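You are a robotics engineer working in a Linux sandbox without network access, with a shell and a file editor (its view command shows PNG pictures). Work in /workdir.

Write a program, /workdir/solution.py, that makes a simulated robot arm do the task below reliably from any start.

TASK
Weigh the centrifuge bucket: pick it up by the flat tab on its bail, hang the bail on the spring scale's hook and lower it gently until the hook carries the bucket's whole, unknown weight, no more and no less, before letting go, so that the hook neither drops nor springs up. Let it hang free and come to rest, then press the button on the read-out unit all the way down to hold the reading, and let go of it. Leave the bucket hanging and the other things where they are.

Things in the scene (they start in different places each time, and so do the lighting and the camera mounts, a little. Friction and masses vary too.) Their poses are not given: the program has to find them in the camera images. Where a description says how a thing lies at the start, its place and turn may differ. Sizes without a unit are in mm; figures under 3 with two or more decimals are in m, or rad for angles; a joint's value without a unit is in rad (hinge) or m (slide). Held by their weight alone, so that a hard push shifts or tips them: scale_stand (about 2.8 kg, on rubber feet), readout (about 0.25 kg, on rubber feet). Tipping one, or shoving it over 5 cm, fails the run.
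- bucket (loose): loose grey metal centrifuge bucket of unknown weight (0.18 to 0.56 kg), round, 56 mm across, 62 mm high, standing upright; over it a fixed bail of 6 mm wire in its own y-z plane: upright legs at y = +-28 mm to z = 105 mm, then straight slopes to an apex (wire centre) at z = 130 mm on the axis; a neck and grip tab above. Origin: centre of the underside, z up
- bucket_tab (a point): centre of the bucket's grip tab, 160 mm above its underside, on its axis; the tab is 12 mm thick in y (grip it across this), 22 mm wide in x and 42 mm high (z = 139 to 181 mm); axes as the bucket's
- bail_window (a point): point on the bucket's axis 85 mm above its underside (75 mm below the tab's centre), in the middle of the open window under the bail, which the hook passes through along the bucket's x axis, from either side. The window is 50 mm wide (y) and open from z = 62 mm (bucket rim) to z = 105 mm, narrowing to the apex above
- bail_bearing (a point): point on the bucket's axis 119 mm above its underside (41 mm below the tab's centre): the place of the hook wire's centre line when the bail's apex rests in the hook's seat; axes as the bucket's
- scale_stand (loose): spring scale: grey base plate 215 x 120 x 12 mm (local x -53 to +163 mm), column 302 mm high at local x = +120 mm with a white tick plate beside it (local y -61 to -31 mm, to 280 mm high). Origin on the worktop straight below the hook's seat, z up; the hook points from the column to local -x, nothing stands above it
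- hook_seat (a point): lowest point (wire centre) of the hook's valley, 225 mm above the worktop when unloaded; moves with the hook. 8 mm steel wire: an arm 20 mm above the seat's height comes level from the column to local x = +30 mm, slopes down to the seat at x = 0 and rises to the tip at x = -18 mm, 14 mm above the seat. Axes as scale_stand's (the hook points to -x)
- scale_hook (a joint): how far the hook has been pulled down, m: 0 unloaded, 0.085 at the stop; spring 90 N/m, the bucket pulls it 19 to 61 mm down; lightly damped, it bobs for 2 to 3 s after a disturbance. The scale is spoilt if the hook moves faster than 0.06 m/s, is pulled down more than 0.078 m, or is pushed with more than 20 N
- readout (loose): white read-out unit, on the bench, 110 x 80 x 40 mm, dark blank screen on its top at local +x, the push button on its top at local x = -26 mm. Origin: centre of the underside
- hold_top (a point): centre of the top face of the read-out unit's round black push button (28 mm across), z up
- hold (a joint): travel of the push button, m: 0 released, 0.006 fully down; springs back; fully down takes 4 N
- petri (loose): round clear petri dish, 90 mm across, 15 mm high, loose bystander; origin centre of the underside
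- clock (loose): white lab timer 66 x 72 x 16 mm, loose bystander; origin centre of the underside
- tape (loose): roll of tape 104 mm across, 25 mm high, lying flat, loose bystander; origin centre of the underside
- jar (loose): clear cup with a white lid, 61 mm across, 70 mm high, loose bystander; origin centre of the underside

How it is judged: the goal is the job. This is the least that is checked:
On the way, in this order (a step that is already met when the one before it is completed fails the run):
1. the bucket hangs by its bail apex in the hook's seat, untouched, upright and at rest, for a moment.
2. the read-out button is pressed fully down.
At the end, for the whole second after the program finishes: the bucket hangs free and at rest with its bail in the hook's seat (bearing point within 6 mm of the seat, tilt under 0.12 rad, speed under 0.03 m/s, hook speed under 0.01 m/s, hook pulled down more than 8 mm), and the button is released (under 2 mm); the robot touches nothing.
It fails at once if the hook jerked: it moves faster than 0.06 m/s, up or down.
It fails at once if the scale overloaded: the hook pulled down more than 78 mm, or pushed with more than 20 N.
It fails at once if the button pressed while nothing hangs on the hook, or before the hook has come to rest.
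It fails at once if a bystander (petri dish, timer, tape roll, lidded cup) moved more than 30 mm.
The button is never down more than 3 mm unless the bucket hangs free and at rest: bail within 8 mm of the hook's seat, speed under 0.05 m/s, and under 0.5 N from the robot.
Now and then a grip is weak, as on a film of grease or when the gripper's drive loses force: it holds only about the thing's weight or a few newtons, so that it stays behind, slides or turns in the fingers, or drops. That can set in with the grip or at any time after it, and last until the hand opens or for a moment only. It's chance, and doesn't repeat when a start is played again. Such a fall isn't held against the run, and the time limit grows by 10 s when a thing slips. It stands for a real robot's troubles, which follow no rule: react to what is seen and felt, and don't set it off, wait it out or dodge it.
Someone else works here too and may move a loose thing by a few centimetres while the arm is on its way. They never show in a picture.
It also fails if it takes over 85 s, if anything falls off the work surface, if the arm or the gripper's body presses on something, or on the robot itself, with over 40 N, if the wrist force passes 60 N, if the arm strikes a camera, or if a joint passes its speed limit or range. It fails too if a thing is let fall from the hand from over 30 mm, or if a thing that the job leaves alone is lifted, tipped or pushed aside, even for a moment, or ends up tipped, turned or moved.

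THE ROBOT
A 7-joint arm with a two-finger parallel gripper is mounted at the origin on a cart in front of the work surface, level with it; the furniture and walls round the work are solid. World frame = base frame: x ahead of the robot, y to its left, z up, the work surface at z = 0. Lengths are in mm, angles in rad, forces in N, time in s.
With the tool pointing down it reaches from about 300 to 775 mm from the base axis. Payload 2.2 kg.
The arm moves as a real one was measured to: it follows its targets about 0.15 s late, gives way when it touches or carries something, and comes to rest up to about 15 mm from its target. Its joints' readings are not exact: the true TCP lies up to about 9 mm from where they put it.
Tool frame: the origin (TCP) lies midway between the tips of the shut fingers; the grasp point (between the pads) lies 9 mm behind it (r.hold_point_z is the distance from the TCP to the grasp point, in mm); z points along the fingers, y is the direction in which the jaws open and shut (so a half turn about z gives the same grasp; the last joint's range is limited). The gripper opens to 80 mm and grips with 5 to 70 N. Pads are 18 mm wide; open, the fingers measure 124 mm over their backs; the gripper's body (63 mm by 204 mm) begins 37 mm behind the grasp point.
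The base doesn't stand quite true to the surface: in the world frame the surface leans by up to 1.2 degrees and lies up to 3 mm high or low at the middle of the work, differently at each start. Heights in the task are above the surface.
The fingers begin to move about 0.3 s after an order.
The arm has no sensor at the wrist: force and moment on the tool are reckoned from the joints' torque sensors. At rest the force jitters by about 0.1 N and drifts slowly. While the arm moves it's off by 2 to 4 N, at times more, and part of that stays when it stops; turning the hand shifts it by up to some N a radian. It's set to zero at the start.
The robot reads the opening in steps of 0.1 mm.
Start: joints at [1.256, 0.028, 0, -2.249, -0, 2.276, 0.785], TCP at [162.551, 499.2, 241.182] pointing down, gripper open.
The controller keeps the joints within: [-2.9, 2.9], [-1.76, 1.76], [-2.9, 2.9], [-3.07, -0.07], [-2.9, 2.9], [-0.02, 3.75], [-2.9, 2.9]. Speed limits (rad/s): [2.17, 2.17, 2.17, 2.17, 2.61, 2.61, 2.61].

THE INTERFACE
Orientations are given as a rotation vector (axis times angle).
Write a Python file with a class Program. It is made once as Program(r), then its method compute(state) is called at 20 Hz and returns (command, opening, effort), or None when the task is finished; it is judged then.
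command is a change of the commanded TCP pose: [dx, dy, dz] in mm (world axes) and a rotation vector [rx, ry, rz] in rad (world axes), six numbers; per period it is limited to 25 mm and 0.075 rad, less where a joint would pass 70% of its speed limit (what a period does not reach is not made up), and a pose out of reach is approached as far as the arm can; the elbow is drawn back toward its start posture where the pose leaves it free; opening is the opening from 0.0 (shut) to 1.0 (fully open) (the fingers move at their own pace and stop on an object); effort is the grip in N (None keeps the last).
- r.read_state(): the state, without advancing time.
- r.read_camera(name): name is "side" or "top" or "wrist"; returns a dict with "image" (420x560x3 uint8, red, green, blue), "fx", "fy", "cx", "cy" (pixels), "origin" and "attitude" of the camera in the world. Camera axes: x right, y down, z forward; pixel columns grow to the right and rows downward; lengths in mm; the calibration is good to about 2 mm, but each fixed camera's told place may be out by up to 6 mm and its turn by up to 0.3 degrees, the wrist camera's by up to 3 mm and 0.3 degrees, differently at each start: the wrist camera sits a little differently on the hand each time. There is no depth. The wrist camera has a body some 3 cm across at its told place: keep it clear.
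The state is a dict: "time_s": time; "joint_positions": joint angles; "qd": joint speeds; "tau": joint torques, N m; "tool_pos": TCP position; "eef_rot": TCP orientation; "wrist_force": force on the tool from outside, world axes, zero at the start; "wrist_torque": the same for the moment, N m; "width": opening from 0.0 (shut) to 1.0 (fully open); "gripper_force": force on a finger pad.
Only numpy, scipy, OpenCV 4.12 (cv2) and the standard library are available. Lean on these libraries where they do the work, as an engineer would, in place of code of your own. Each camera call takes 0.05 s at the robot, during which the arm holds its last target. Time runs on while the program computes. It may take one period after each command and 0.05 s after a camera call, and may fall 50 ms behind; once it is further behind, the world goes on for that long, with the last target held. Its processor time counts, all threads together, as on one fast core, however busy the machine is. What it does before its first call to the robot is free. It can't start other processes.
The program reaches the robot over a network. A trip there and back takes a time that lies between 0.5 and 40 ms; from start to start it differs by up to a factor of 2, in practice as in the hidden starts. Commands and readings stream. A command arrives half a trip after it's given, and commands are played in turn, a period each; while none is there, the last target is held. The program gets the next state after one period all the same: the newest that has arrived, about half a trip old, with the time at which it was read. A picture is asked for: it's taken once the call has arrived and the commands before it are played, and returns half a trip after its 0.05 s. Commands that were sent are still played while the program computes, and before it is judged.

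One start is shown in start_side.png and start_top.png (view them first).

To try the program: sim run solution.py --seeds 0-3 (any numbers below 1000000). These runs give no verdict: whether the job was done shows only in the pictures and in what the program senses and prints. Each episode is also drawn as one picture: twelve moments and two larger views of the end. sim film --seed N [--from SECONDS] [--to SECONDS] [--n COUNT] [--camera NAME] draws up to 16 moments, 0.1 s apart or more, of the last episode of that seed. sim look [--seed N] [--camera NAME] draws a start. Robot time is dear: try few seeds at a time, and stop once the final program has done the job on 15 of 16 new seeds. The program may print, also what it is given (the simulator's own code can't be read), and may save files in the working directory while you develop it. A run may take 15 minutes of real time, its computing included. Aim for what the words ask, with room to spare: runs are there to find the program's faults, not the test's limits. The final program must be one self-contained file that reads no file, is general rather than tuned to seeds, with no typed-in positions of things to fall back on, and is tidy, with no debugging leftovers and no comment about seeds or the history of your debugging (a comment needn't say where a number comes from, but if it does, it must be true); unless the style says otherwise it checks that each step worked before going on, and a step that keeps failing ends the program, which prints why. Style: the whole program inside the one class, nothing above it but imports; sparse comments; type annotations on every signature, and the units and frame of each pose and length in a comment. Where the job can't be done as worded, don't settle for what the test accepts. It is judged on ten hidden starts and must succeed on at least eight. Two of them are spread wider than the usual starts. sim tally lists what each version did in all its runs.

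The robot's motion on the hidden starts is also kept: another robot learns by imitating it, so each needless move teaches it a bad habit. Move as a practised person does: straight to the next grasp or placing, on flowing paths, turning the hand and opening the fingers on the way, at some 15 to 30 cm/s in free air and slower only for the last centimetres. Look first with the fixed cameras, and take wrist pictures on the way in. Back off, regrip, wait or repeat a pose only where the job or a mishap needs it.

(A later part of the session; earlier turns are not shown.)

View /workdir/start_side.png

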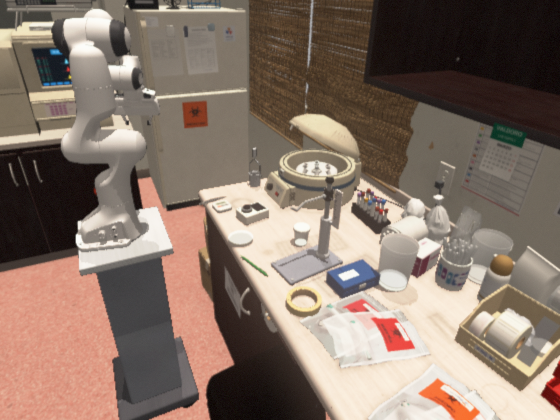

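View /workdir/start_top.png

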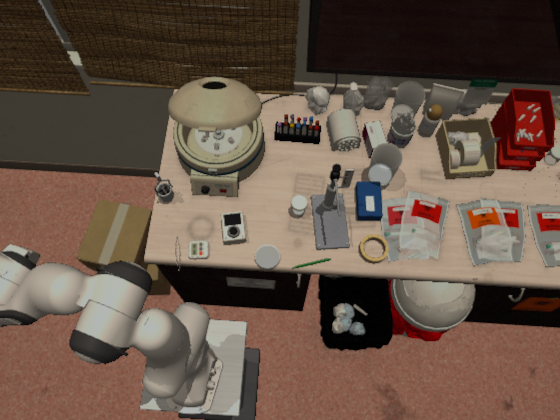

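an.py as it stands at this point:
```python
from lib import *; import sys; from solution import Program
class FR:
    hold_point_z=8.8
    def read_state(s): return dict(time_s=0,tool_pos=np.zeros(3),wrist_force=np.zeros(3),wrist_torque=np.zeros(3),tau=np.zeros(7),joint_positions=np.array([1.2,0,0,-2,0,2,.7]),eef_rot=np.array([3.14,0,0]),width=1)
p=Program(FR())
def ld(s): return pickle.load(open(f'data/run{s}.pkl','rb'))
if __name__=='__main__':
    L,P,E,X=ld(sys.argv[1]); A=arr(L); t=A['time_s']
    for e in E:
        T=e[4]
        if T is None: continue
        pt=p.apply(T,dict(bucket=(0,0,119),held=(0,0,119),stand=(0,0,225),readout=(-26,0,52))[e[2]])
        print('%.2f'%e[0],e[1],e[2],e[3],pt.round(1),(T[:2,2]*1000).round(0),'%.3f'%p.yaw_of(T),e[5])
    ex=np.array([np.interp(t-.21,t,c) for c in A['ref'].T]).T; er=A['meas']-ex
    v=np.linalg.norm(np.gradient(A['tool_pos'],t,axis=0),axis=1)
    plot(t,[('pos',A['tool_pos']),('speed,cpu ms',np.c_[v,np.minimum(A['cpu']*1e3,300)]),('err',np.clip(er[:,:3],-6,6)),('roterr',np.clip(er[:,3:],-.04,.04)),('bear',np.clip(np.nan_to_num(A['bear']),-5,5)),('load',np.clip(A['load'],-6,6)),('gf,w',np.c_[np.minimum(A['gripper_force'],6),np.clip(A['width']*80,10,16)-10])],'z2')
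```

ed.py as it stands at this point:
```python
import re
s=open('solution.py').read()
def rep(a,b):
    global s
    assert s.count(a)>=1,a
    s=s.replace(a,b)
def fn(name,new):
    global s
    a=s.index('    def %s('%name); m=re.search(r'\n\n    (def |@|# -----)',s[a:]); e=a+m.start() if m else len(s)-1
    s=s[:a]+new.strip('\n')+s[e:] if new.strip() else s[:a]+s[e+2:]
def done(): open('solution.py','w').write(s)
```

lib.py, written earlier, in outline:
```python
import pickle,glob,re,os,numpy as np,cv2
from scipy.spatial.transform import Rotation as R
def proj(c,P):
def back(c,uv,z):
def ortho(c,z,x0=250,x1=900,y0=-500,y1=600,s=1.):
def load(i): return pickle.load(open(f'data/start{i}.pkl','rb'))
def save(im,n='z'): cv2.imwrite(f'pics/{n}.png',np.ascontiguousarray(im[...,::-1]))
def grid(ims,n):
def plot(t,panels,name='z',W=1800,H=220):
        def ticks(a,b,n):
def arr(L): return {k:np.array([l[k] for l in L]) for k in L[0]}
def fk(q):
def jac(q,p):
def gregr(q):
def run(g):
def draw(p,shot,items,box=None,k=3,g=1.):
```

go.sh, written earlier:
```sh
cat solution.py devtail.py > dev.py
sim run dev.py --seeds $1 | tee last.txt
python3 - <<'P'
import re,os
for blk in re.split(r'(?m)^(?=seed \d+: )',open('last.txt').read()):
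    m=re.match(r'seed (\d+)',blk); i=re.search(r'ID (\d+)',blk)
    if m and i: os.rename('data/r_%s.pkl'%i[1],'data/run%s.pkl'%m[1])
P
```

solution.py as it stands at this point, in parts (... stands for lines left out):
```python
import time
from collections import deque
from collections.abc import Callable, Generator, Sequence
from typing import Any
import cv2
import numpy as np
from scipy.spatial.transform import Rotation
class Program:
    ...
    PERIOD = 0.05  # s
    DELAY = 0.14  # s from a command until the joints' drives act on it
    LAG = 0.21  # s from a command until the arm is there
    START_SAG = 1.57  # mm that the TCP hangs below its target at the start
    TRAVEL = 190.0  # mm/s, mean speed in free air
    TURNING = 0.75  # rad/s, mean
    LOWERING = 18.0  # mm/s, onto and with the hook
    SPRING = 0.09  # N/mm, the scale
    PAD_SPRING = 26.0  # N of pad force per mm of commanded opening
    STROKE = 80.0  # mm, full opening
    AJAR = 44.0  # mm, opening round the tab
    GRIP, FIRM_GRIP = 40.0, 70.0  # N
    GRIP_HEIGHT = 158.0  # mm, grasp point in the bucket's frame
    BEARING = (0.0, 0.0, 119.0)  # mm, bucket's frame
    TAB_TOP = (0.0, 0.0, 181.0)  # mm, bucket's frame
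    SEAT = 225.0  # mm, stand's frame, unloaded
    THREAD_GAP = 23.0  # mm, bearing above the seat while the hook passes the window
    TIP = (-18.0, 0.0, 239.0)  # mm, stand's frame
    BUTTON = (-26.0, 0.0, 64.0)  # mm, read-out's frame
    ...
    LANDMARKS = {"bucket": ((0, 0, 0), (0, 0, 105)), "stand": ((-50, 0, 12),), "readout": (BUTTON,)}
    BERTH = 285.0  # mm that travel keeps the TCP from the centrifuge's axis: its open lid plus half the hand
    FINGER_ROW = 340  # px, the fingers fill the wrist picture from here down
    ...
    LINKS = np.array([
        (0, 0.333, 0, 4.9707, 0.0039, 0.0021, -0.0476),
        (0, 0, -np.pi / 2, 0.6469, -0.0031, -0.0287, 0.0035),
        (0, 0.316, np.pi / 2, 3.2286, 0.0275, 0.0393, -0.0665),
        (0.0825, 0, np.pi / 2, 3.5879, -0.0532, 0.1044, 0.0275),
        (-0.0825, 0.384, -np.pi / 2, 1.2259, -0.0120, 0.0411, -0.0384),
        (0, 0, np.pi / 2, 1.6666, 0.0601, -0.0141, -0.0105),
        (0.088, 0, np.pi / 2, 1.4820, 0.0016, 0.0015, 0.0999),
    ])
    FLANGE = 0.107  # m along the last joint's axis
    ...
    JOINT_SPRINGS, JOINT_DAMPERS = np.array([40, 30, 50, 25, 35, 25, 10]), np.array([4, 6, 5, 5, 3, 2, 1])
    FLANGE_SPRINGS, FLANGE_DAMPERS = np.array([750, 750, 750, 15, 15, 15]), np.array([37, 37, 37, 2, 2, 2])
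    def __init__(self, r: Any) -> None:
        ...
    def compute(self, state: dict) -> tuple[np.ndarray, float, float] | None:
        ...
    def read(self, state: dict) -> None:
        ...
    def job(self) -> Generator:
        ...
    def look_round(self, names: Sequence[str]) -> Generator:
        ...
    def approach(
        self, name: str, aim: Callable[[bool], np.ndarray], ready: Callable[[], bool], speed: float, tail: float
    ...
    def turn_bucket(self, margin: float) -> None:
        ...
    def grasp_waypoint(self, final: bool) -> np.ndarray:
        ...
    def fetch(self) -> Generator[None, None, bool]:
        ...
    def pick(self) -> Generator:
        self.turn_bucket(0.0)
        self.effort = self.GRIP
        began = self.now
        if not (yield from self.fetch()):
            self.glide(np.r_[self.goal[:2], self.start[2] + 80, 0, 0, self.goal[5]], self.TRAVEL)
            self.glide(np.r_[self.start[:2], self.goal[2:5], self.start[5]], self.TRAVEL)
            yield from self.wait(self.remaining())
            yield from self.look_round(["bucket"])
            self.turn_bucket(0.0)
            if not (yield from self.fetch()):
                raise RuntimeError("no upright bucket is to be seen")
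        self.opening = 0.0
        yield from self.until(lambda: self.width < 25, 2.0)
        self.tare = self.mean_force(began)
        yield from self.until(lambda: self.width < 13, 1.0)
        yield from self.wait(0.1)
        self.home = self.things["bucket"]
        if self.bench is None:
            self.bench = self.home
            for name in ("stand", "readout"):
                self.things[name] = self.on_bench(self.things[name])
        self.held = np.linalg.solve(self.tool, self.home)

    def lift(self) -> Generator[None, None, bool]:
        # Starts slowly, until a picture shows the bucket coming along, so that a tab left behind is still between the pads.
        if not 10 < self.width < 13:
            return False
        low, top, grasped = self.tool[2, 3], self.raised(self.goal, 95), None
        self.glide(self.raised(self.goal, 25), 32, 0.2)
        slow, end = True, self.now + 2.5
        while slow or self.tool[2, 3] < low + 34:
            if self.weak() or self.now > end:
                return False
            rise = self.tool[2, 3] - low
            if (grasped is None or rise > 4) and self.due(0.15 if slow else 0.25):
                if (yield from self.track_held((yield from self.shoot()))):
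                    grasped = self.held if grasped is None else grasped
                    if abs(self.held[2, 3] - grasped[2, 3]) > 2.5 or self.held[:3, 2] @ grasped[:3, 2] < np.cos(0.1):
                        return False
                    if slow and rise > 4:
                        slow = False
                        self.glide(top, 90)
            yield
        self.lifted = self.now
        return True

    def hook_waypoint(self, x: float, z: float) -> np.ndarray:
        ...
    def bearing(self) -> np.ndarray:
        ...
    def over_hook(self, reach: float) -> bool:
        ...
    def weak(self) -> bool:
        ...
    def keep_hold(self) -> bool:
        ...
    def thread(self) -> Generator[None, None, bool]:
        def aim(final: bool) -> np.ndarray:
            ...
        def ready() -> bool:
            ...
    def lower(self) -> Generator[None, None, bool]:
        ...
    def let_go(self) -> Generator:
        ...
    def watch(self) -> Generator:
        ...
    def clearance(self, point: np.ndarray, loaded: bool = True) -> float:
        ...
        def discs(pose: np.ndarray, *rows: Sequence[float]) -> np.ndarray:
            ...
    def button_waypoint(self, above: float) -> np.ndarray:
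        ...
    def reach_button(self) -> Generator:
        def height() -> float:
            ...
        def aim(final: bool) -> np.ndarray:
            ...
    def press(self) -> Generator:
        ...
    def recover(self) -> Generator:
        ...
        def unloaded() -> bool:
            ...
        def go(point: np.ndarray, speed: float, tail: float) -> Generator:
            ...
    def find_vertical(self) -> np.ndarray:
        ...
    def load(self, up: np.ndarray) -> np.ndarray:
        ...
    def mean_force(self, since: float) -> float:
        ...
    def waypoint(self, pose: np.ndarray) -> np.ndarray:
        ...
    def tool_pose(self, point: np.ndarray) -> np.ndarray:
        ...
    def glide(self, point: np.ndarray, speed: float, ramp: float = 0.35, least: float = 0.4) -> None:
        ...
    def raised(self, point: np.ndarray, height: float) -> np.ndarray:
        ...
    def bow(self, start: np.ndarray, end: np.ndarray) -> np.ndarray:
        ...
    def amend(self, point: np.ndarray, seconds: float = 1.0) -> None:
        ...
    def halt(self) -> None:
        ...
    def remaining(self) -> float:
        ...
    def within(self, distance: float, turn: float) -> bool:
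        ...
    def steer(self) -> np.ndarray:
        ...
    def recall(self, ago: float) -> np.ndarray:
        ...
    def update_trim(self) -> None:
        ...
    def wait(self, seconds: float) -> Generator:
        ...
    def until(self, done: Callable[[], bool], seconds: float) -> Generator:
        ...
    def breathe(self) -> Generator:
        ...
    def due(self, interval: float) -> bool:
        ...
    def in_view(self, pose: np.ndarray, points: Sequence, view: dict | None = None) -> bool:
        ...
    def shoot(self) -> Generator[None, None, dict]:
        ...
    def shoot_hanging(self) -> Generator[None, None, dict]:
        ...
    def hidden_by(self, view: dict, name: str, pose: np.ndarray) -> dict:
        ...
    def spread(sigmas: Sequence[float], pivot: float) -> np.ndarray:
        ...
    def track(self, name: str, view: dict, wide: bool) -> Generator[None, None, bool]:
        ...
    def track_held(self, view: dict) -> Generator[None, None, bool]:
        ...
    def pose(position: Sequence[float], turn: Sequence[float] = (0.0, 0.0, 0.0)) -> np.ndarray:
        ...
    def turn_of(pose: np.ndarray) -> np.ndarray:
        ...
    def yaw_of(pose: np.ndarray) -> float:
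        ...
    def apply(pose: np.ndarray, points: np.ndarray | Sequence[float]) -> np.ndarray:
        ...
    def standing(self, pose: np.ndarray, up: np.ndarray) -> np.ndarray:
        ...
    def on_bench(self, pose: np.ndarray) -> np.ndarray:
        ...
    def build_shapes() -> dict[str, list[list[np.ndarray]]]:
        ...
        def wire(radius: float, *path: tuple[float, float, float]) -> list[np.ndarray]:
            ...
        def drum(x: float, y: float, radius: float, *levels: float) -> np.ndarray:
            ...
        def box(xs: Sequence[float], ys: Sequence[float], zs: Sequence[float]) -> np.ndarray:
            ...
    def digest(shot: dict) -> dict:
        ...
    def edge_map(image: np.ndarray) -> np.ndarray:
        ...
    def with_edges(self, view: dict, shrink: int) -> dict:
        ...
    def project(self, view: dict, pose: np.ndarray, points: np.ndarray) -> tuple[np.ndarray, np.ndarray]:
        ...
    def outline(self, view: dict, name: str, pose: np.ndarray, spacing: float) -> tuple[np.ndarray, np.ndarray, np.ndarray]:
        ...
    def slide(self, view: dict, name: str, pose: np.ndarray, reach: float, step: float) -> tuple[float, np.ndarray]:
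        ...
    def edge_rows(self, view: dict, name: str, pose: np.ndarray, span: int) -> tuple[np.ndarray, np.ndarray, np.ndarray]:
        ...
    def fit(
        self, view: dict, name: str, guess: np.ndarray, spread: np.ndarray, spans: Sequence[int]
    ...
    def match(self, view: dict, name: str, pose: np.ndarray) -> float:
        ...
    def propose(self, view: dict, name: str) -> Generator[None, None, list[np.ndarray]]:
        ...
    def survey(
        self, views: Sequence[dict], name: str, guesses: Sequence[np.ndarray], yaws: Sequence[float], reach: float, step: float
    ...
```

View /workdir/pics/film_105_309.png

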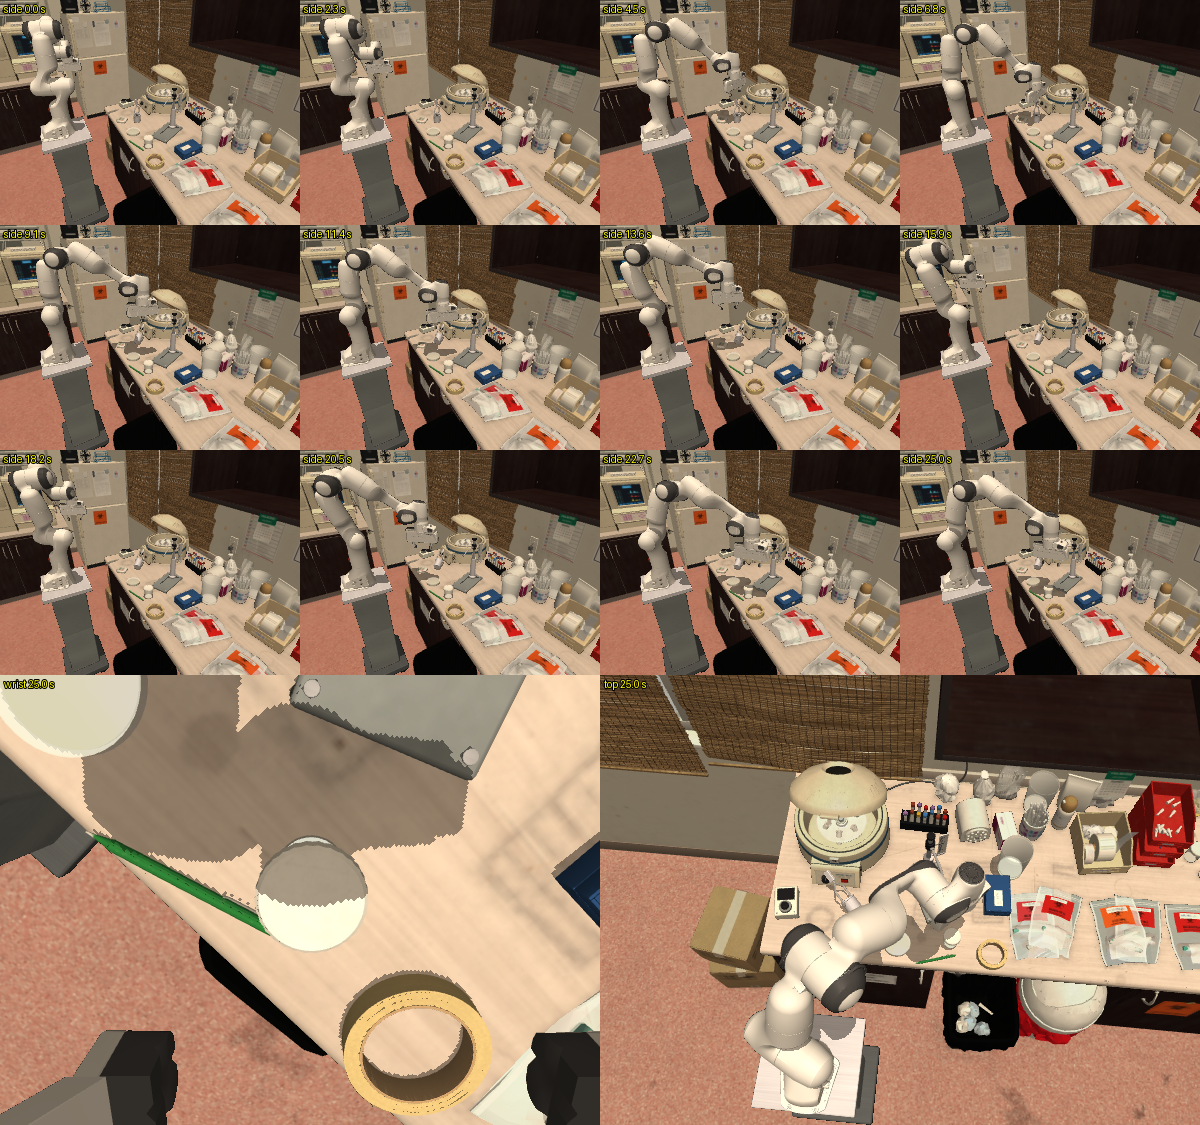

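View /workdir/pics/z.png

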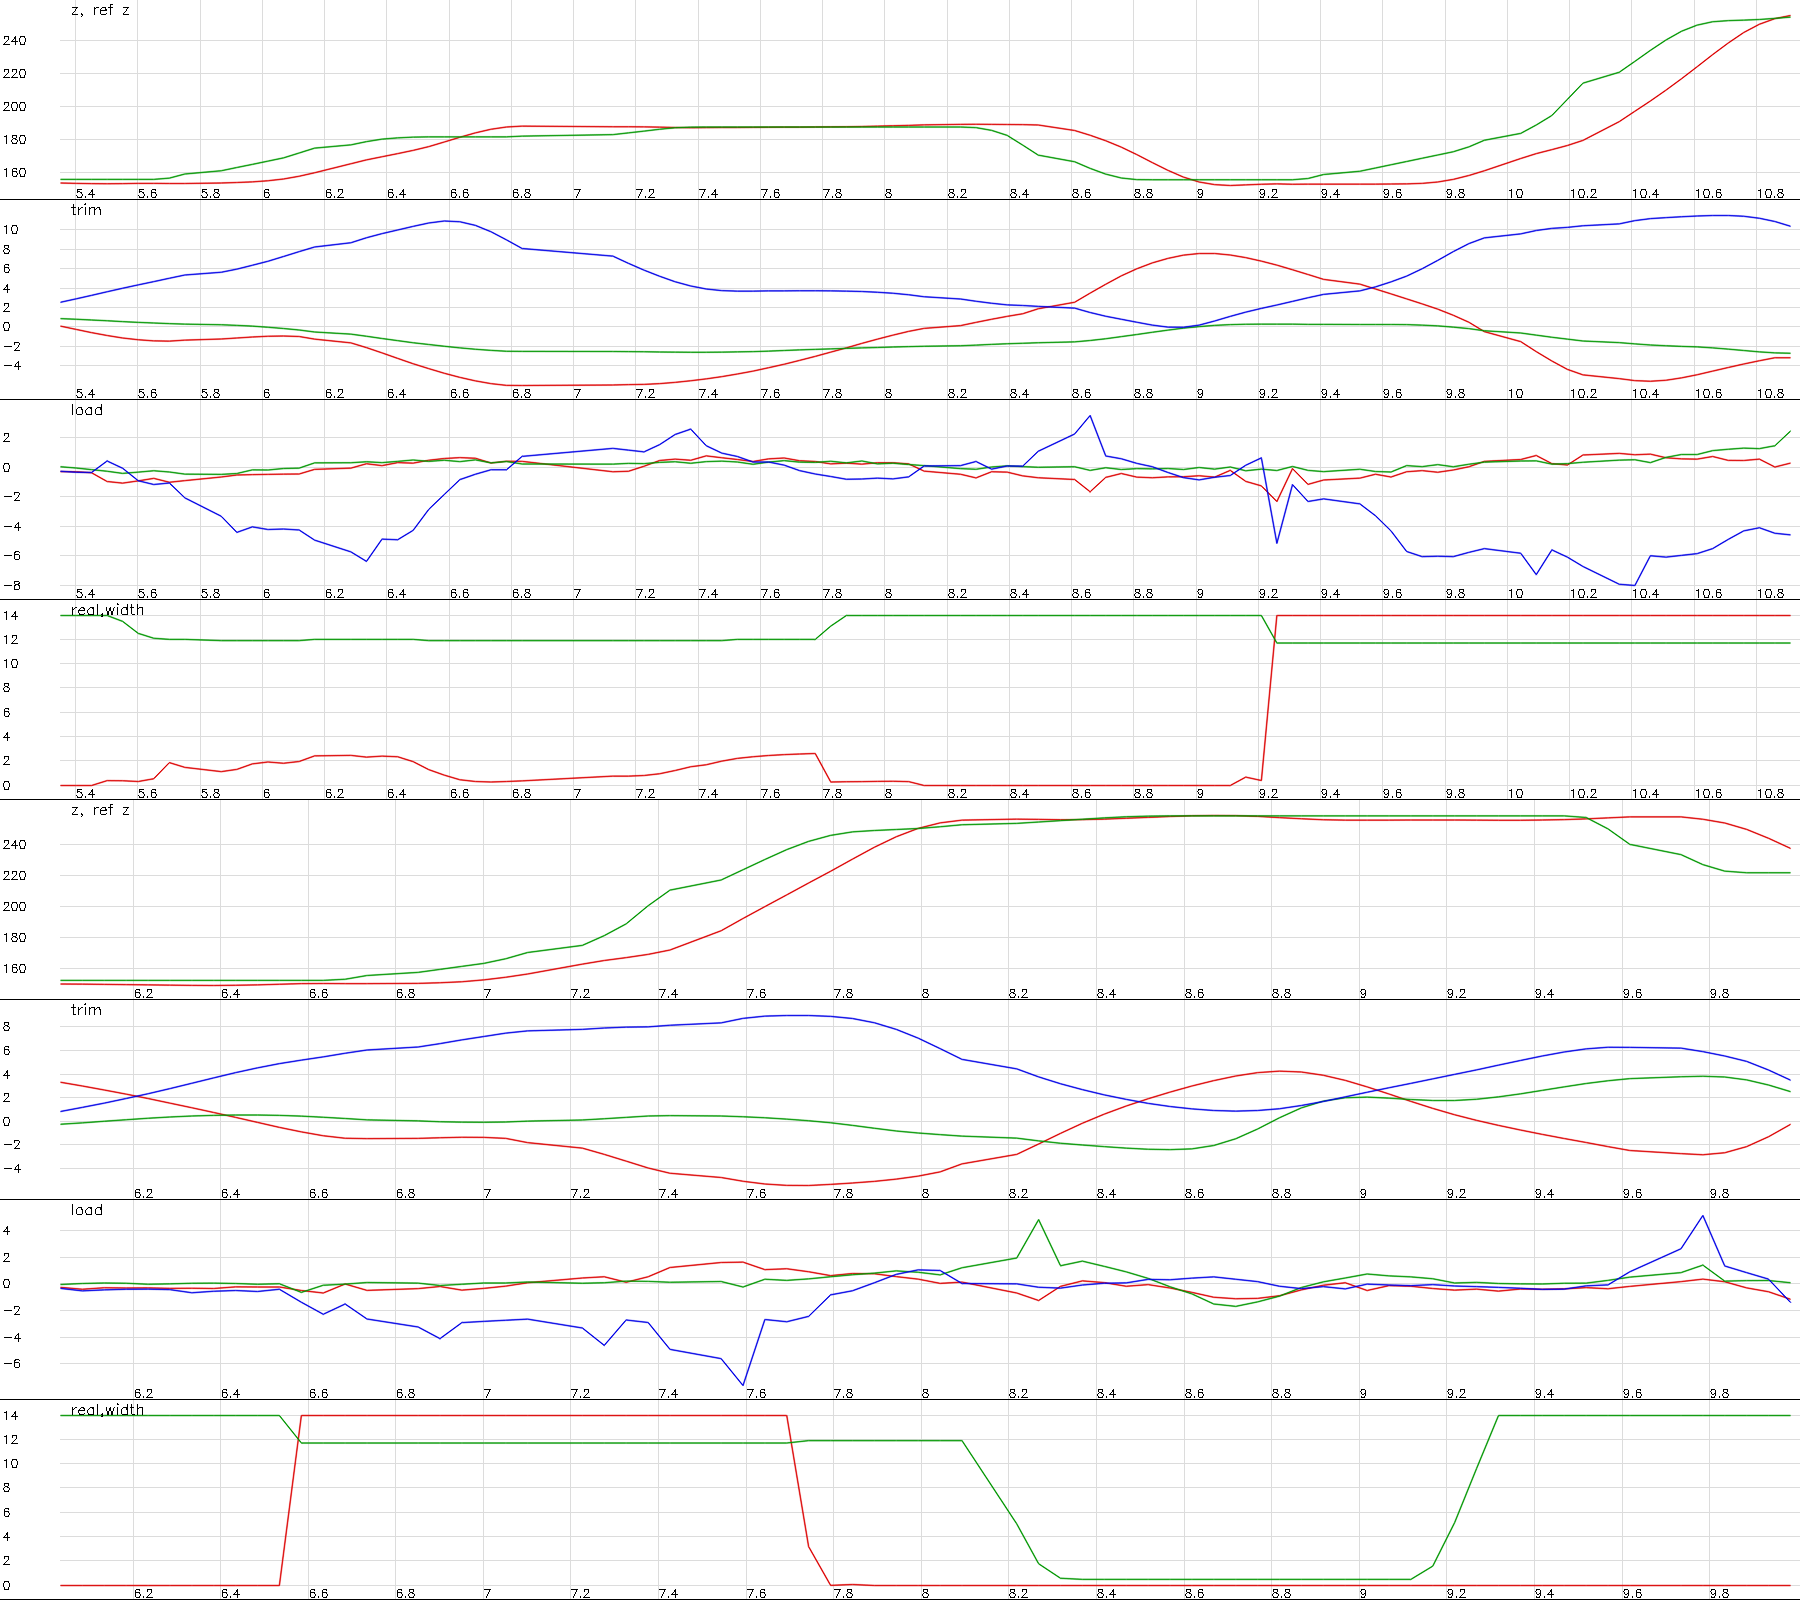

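```bash
cd /workdir && sed -i 's/self.glide(self.raised(self.goal, 25), 32, 0.2)/self.glide(self.raised(self.goal, 15), 24, 0.2)/; s/rise > 4/rise > 3.5/g' solution.py && bash go.sh 307 "GREASE=[(11.97,0)]" | head -6; python3 an.py 307 | awk '$1<11.5 && $3!="stand"'; python3 -c "
from an import *
A=arr(ld(307)[0]); t=A['time_s']; m=(t>4)&(t<14)
plot(t[m],[('z, ref z',np.c_[A['tool_pos'][m,2],A['ref'][m,2]]),('speed',np.linalg.norm(np.gradient(A['tool_pos'],t,axis=0),axis=1)[m]),('load',np.clip(A['load'][m],-8,8))],H=250)"
```

View /workdir/pics/z.png

```text
seed 307: ran (29.03 s, 0.98 s of it while the program computed)
  peaks (forces smoothed over 0.04 s; joint_speed as a share of its limit): {'wrist_N': 11.05, 'joint_speed': 0.35}
  printed:
    The bucket weighs 5.1 N and moved -0.6 mm in height when let go.
    The reading is held.
    ID 131301500 look_round@0.0 pick@0.0 GREASE11.97/0@4.8 lift@6.0 recover@6.7 pick@8.2 lift@9.3 thread@10.5 lower@14.6 let_go@19.9 watch@22.0 reach_button@22.6 press@25.1 
3.46 3 bucket False [509.1 100.2 119. ] [ 17. -15.] 1.571 [0.9]
3.83 4 bucket True [507.   84.9 126. ] [  6. -11.] 1.799 [0.97]
4.04 5 bucket True [506.7  84.9 125.9] [ 5. -9.] 1.796 [0.96]
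4.41 6 bucket True [506.8  85.5 125.9] [ 8. -7.] 1.798 [0.96]
4.78 7 bucket True [506.7  86.  126. ] [ 7. -9.] 1.799 [0.96]
6.09 8 held True [ 0.5  1.8 26.9] [16.  5.] -0.006 [0.97]
6.66 9 held True [ 0.   1.7 33. ] [12.  8.] -0.006 [0.68, 0.95]
7.12 10 held True [ 0.4  1.8 46.3] [1. 5.] -0.007 [0.43, 0.96]
8.53 11 bucket True [513.3  88.  126.3] [  6. -10.] 1.801 [0.96]
9.44 12 held True [ 0.9  2.1 28. ] [ 0. -6.] -0.004 [0.96]
10.06 13 held True [ 0.9  2.1 28.1] [-0. -5.] -0.005 [0.97]
10.38 14 held True [ 0.9  2.2 28.1] [-0. -5.] -0.005 [0.97]
11.04 15 held True [ 1.   2.2 28. ] [-1. -5.] -0.004 [0.94]
```

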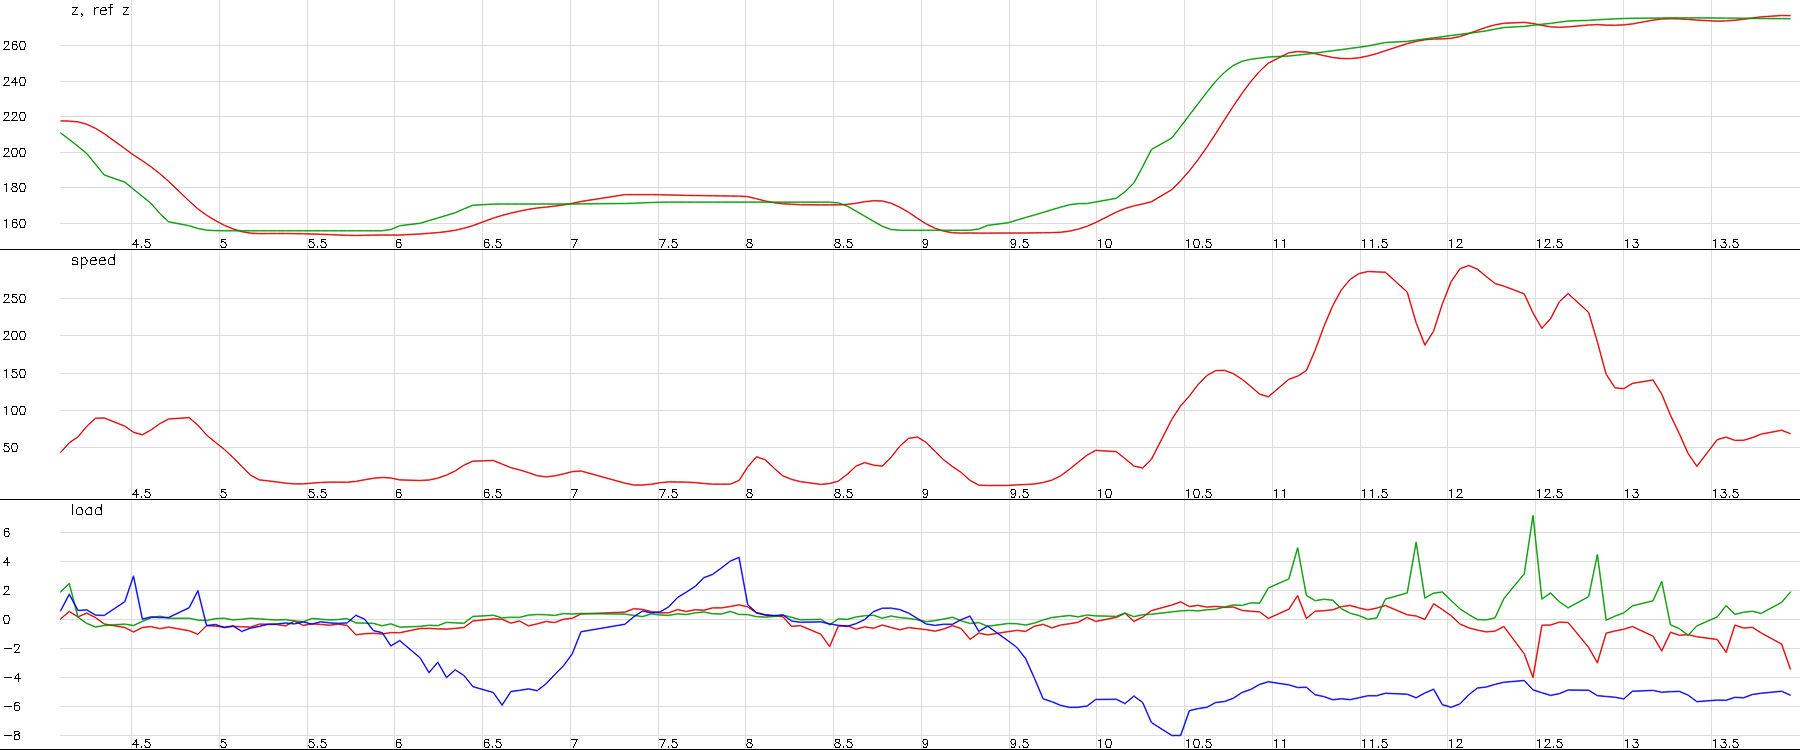

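```bash
cd /workdir && cat > e11.py <<'E'
from ed import *
rep("        self.tare = self.mean_force(began)\n","        tare = self.mean_force(began)\n")
rep("            self.bench = self.home\n","            self.bench, self.tare = self.home, tare\n")
done()
E
python3 e11.py; python3 -c "import an" && awk 'length>128{print NR": "length}' solution.py; sim run solution.py --seeds 400-407
```

```text
seed 400: ran (26.7 s, 0.56 s of it while the program computed)
  peaks (forces smoothed over 0.04 s; joint_speed as a share of its limit): {'wrist_N': 15.81, 'joint_speed': 0.38}
  printed:
    The bucket weighs 4.0 N and moved -0.5 mm in height when let go.
    The reading is held.
seed 401: ran (25.47 s, 0.46 s of it while the program computed)
  peaks (forces smoothed over 0.04 s; joint_speed as a share of its limit): {'wrist_N': 15.81, 'joint_speed': 0.44}; upsets: ['bucket was moved 19 mm at 4.3 s']
  printed:
    The bucket weighs 2.7 N and moved +0.3 mm in height when let go.
    The reading is held.
seed 402: ran (25.37 s, 0.61 s of it while the program computed)
  peaks (forces smoothed over 0.04 s; joint_speed as a share of its limit): {'wrist_N': 14.23, 'joint_speed': 0.38}; upsets: ['bucket was moved 20 mm at 2.7 s']
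  printed:
    The bucket weighs 3.1 N and moved +0.3 mm in height when let go.
    The reading is held.
seed 403: ran (24.87 s, 0.51 s of it while the program computed)
  peaks (forces smoothed over 0.04 s; joint_speed as a share of its limit): {'wrist_N': 11.19, 'joint_speed': 0.36}; upsets: ['bucket was moved 28 mm at 3.1 s']
  printed:
    The bucket weighs 5.3 N and moved -0.2 mm in height when let go.
    The reading is held.
seed 404: ran (28.64 s, 0.78 s of it while the program computed)
  peaks (forces smoothed over 0.04 s; joint_speed as a share of its limit): {'wrist_N': 15.47, 'joint_speed': 0.31}; upsets: ['bucket was moved 27 mm at 4.8 s']
  printed:
    The bucket weighs 4.5 N and moved -0.2 mm in height when let go.
    The reading is held.
seed 405: ran (28.63 s, 1.02 s of it while the program computed)
  peaks (forces smoothed over 0.04 s; joint_speed as a share of its limit): {'wrist_N': 17.56, 'joint_speed': 0.39}
  printed:
    The bucket weighs 5.3 N and moved -0.6 mm in height when let go.
    The reading is held.
seed 406: ran (27.52 s, 0.43 s of it while the program computed)
  peaks (forces smoothed over 0.04 s; joint_speed as a share of its limit): {'wrist_N': 15.94, 'joint_speed': 0.39}
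  printed:
    The bucket weighs 4.7 N and moved -0.4 mm in height when let go.
    The reading is held.
seed 407: ran (25.3 s, 0.79 s of it while the program computed)
  peaks (forces smoothed over 0.04 s; joint_speed as a share of its limit): {'wrist_N': 18.02, 'joint_speed': 0.38}
  printed:
    The bucket weighs 5.1 N and moved -0.4 mm in height when let go.
    The reading is held.
seed 400 drawn, picture: /workdir/pics/film_114_400.png
seed 401 drawn, picture: /workdir/pics/film_114_401.png
seed 402 drawn, picture: /workdir/pics/film_114_402.png
seed 403 drawn, picture: /workdir/pics/film_114_403.png
seed 404 drawn, picture: /workdir/pics/film_114_404.png
seed 405 drawn, picture: /workdir/pics/film_114_405.png
seed 406 drawn, picture: /workdir/pics/film_114_406.png
seed 407 drawn, picture: /workdir/pics/film_114_407.png
8 run
```

```bash
cd /workdir && sim run solution.py --seeds 408-415; sim tally | tail -2
```

```text
seed 408: ran (24.82 s, 0.5 s of it while the program computed)
  peaks (forces smoothed over 0.04 s; joint_speed as a share of its limit): {'wrist_N': 11.5, 'joint_speed': 0.52}; upsets: ['bucket was moved 26 mm at 2.1 s']
  printed:
    The bucket weighs 4.8 N and moved -0.3 mm in height when let go.
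    The reading is held.
seed 409: ran (25.68 s, 0.55 s of it while the program computed)
  peaks (forces smoothed over 0.04 s; joint_speed as a share of its limit): {'wrist_N': 12.94, 'joint_speed': 0.37}
  printed:
    The bucket weighs 3.6 N and moved -0.5 mm in height when let go.
    The reading is held.
seed 410: ran (25.68 s, 0.69 s of it while the program computed)
  peaks (forces smoothed over 0.04 s; joint_speed as a share of its limit): {'wrist_N': 16.87, 'joint_speed': 0.35}
  printed:
    The bucket weighs 4.3 N and moved +0.5 mm in height when let go.
    The reading is held.
seed 411: ran (24.28 s, 0.58 s of it while the program computed)
  peaks (forces smoothed over 0.04 s; joint_speed as a share of its limit): {'wrist_N': 12.01, 'joint_speed': 0.59}; upsets: ['bucket was moved 29 mm at 4.0 s']
  printed:
    The bucket weighs 3.9 N and moved +1.0 mm in height when let go.
    The reading is held.
seed 412: ran (25.77 s, 0.83 s of it while the program computed)
  peaks (forces smoothed over 0.04 s; joint_speed as a share of its limit): {'wrist_N': 16.46, 'joint_speed': 0.37}
  printed:
    The bucket weighs 4.2 N and moved +0.1 mm in height when let go.
    The reading is held.
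seed 413: ran (26.57 s, 0.91 s of it while the program computed)
  peaks (forces smoothed over 0.04 s; joint_speed as a share of its limit): {'wrist_N': 16.18, 'joint_speed': 0.45}; upsets: ['bucket was moved 29 mm at 3.5 s']
  printed:
    The bucket weighs 2.8 N and moved +0.3 mm in height when let go.
    The reading is held.
seed 414: ran (24.97 s, 0.57 s of it while the program computed)
  peaks (forces smoothed over 0.04 s; joint_speed as a share of its limit): {'wrist_N': 15.56, 'joint_speed': 0.36}
  printed:
    The bucket weighs 4.1 N and moved +0.6 mm in height when let go.
    The reading is held.
seed 415: ran (24.88 s, 0.48 s of it while the program computed)
  peaks (forces smoothed over 0.04 s; joint_speed as a share of its limit): {'wrist_N': 12.7, 'joint_speed': 0.35}
  printed:
    The bucket weighs 3.4 N and moved +0.3 mm in height when let go.
    The reading is held.
seed 408 drawn, picture: /workdir/pics/film_122_408.png
seed 409 drawn, picture: /workdir/pics/film_122_409.png
seed 410 drawn, picture: /workdir/pics/film_122_410.png
seed 411 drawn, picture: /workdir/pics/film_122_411.png
seed 412 drawn, picture: /workdir/pics/film_122_412.png
seed 413 drawn, picture: /workdir/pics/film_122_413.png
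seed 414 drawn, picture: /workdir/pics/film_122_414.png
seed 415 drawn, picture: /workdir/pics/film_122_415.png
8 run
version 18, dev.py: 1 runs, on seeds 307; peak wrist force 11 N, highest fall 0 mm, largest shift of a thing to be left alone 0 mm
version 19, solution.py as it stands: 16 runs, on seeds 400-415; peak wrist force 18 N, highest fall 0 mm, largest shift of a thing to be left alone 0 mm
```

```bash
cd /workdir && python3 - <<'E'
from lib import *
F=[cv2.imread(glob.glob(f'pics/film_1[12]?_{s}.png')[0])[...,::-1] for s in range(400,416)]
save(grid([np.hstack([cv2.resize(f[790:990,740:1020],None,fx=1.1,fy=1.1),cv2.resize(f[500:620,990:1120],(190,220))]) for f in F],4))
E
python3 - <<'E'
import ast
t=ast.parse(open('/workdir/solution.py').read())
print([type(n).__name__ for n in t.body])
for n in ast.walk(t):
    if isinstance(n,ast.FunctionDef) and (n.returns is None or any(a.annotation is None and a.arg!='self' for a in n.args.args)): print('unannotated',n.name)
E
grep -n -i -E "seed|debug|open\(|pickle|print" solution.py; sed -n 100,262p solution.py
```

View /workdir/pics/z.png

```text
['Import', 'ImportFrom', 'ImportFrom', 'ImportFrom', 'Import', 'Import', 'ImportFrom', 'ClassDef']
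94:            print(f"Stopped: {reason}")
353:        print(f"The bucket weighs {-z * self.SPRING:.1f} N and moved {z - released:+.1f} mm in height when let go.")
411:        print("The reading is held.")
        # The force error changes with travel and stays put at rest, so only moving samples average it out.
        travel = np.linalg.norm(state["tool_pos"] - self.tool[:3, 3])
        self.feel.append((self.now, state["wrist_force"][2], min(1.0, travel / 1.5)))
        self.tool = self.pose(state["tool_pos"], state["eef_rot"])
        self.width = state["width"] * self.STROKE

    # ---------------------------------------------------------------- the job

    def job(self) -> Generator:
        self.last_view = self.digest(self.r.read_camera("wrist"))
        self.mount = np.linalg.solve(self.tool, self.last_view["pose"])
        yield from self.look_round(["centrifuge", "stand", "readout", "bucket"])
        for _ in range(4):
            yield from self.pick()
            if (yield from self.lift()) and (yield from self.thread()) and (yield from self.lower()):
                yield from self.let_go()
                break
            self.halt()
            if self.width < 10 and self.over_hook(20):
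                break
            yield from self.recover()
        else:
            raise RuntimeError("the bucket keeps slipping from the grip")
        yield from self.watch()
        yield from self.reach_button()
        yield from self.press()

    def look_round(self, names: Sequence[str]) -> Generator:
        views = [self.with_edges(self.digest(self.r.read_camera(camera)), 1) for camera in ("top", "side")]
        for name in names:
            rough, fine, least = {  # turns to try (rad) and the score that counts as found
                "centrifuge": ((0,), (0,), 0.25),
                "stand": ((0, np.pi), np.linspace(-0.12, 0.12, 7), 0.35),
                "readout": ((0,), np.linspace(-0.15, 0.15, 5), 0.35),
                "bucket": (np.arange(4) * np.pi / 4, np.arange(16) * np.pi / 16, 0.28),
            }[name]
            guesses = yield from self.propose(views[0], name)
            if name == "bucket":
                # Not on the read-out, nor where the wrist camera has just looked in vain.
                taken = [self.things[other][:2, 3] for other in ("readout", "bucket") if other in self.things]
                guesses = [guess for guess in guesses if np.linalg.norm(guess[:2, 3] - taken, axis=1).min() > 50]
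            _, pose = yield from self.survey(views, name, guesses, rough, 18, 3)
            score, pose = yield from self.survey(views, name, [pose], fine, 15, 2.5)
            self.things[name] = self.standing(pose, self.vertical)
            if score < least:
                raise RuntimeError(f"the fixed cameras do not show the {name}")

    def approach(
        self, name: str, aim: Callable[[bool], np.ndarray], ready: Callable[[], bool], speed: float, tail: float
    ) -> Generator[None, None, bool]:
        # Heads for aim(False), correcting it from wrist pictures, and once ready() runs on to aim(True) at `speed` mm/s.
        # Returns `tail` s before the end of that stroke, or False if the bucket is not found or slips on the way.
        final, seen, self.misses = False, False, 0
        self.glide(aim(False), self.TRAVEL, least=max(self.remaining(), 0.4))
        while not final or self.remaining() > tail:
            yield
            close = self.within(260 if name == "readout" or final else 130, 0.7)
            near = (close and self.in_view(self.things[name], self.LANDMARKS[name])) or not self.remaining()
            if name == "stand":
                if not self.keep_hold():
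                    return False
                near = near and not (final and self.bearing()[0] > -55)
                if not near and self.due(0.6):
                    yield from self.track_held(self.hidden_by((yield from self.shoot()), "hook", self.things["stand"]))
                    self.amend(aim(final))
            if near and self.due(0.3):
                view = yield from self.shoot()
                if name == "stand":
                    yield from self.track_held(self.hidden_by(view, "hook", self.things["stand"]))
                    view = self.hidden_by(view, "bucket", view["pose"] @ np.linalg.solve(self.mount, self.held))
                if not (seen and (yield from self.track(name, view, False))):
                    if final:
                        final = False
                        self.halt()
                    seen = yield from self.track(name, view, True)
                    self.misses += not seen
                    if self.misses > 7 and name == "bucket":
                        return False
                    if self.misses > 7:
                        raise RuntimeError(f"the wrist camera does not show the {name}")
                self.amend(aim(final))
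            if seen and not final and ready():
                final = True
                self.glide(aim(True), speed)
        return True

    def turn_bucket(self, margin: float) -> None:
        # Of the bucket's two like sides, takes the one that turns the hand least between its start and the hook
        # and keeps the last joint off its limit.
        handiest = max((self.start[5] + self.yaw_of(self.things["stand"])) / 2, 0.55)  # rad, world yaw
        if np.cos(self.yaw_of(self.things["bucket"]) - handiest) < -margin:
            self.things["bucket"] = self.things["bucket"] @ self.pose((0, 0, 0), (0, 0, np.pi))

    def grasp_waypoint(self, final: bool) -> np.ndarray:
        # The grasp or, before it, a place above it. A hand already round the tab stays low, if it sees the bucket.
        self.turn_bucket(0.3)
        grasp = self.things["bucket"] @ self.pose((0, 0, self.GRIP_HEIGHT - self.r.hold_point_z), (np.pi, 0, 0))
        _, across, along = self.apply(np.linalg.inv(grasp), self.goal[:3])
        above = 0 if final else np.clip(-along, 0, 72) if abs(across) < 25 and self.misses < 2 else 72
        return self.raised(self.waypoint(grasp), above)

    def fetch(self) -> Generator[None, None, bool]:
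        return (yield from self.approach("bucket", self.grasp_waypoint, lambda: self.within(28, 0.25), 55, 0.4))

    def pick(self) -> Generator:
        self.turn_bucket(0.0)
        self.effort = self.GRIP
        began = self.now
        if not (yield from self.fetch()):
            self.glide(np.r_[self.goal[:2], self.start[2] + 80, 0, 0, self.goal[5]], self.TRAVEL)
            self.glide(np.r_[self.start[:2], self.goal[2:5], self.start[5]], self.TRAVEL)
            yield from self.wait(self.remaining())
            yield from self.look_round(["bucket"])
            self.turn_bucket(0.0)
            if not (yield from self.fetch()):
                raise RuntimeError("no upright bucket is to be seen")
        self.opening = 0.0
        yield from self.until(lambda: self.width < 25, 2.0)
        tare = self.mean_force(began)
        yield from self.until(lambda: self.width < 13, 1.0)
        yield from self.wait(0.1)
        self.home = self.things["bucket"]
        if self.bench is None:
            self.bench, self.tare = self.home, tare
            for name in ("stand", "readout"):
                self.things[name] = self.on_bench(self.things[name])
        self.held = np.linalg.solve(self.tool, self.home)

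    def lift(self) -> Generator[None, None, bool]:
        # Starts slowly, until a picture shows the bucket coming along, so that a tab left behind is still between the pads.
        if not 10 < self.width < 13:
            return False
        low, top, grasped = self.tool[2, 3], self.raised(self.goal, 95), None
        self.glide(self.raised(self.goal, 15), 24, 0.2)
        slow, end = True, self.now + 2.5
        while slow or self.tool[2, 3] < low + 34:
            if self.weak() or self.now > end:
                return False
            rise = self.tool[2, 3] - low
            if (grasped is None or rise > 3.5) and self.due(0.15 if slow else 0.25):
                if (yield from self.track_held((yield from self.shoot()))):
                    grasped = self.held if grasped is None else grasped
                    if abs(self.held[2, 3] - grasped[2, 3]) > 2.5 or self.held[:3, 2] @ grasped[:3, 2] < np.cos(0.1):
                        return False
                    if slow and rise > 3.5:
                        slow = False
                        self.glide(top, 90)
            yield
        self.lifted = self.now
        return True

    def hook_waypoint(self, x: float, z: float) -> np.ndarray:
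        # The bucket upright with its bearing point at x, z (mm) from the unloaded seat, along the hook and up.
        bucket = self.things["stand"] @ self.pose((x, 0, self.SEAT + self.THREAD_GAP - self.BEARING[2]))
        bucket[:3, 3] += (z - self.THREAD_GAP) * self.vertical
        return self.waypoint(bucket @ np.linalg.inv(self.held))

    def bearing(self) -> np.ndarray:
        # mm from the unloaded seat, in the stand's axes
        return self.apply(np.linalg.solve(self.things["stand"], self.tool @ self.held), self.BEARING) - (0, 0, self.SEAT)

    def over_hook(self, reach: float) -> bool:
        x, y, _ = self.bearing()
```

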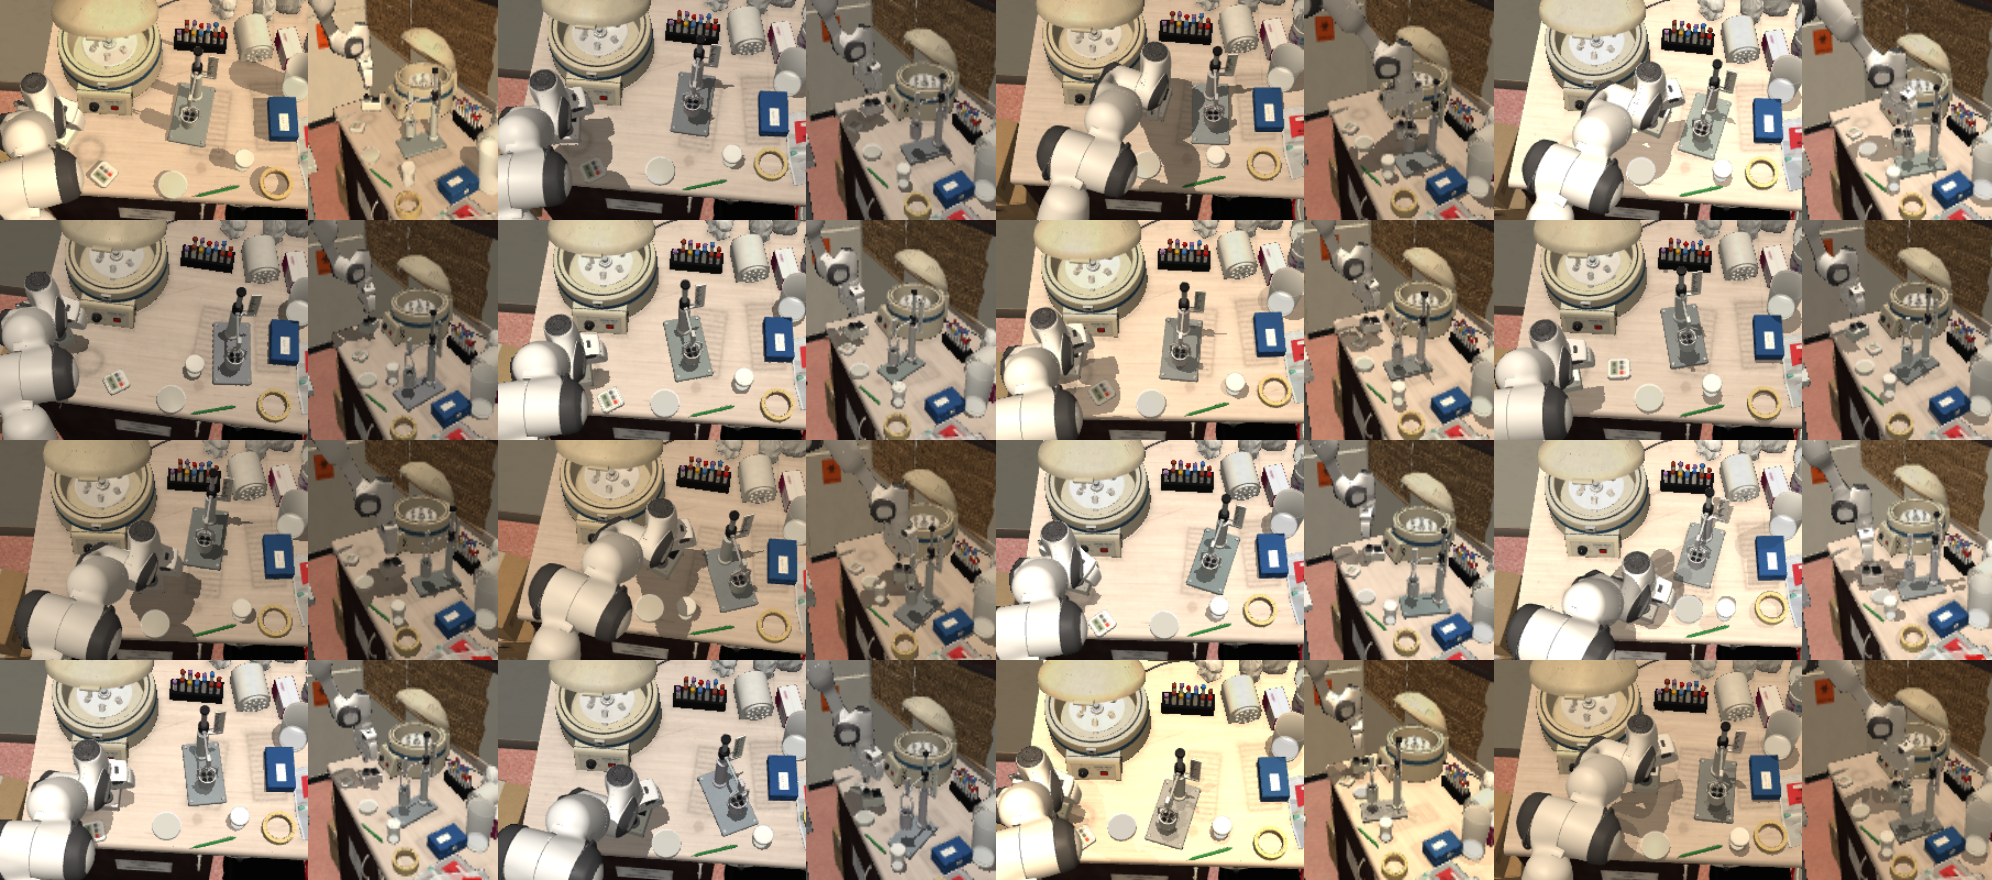

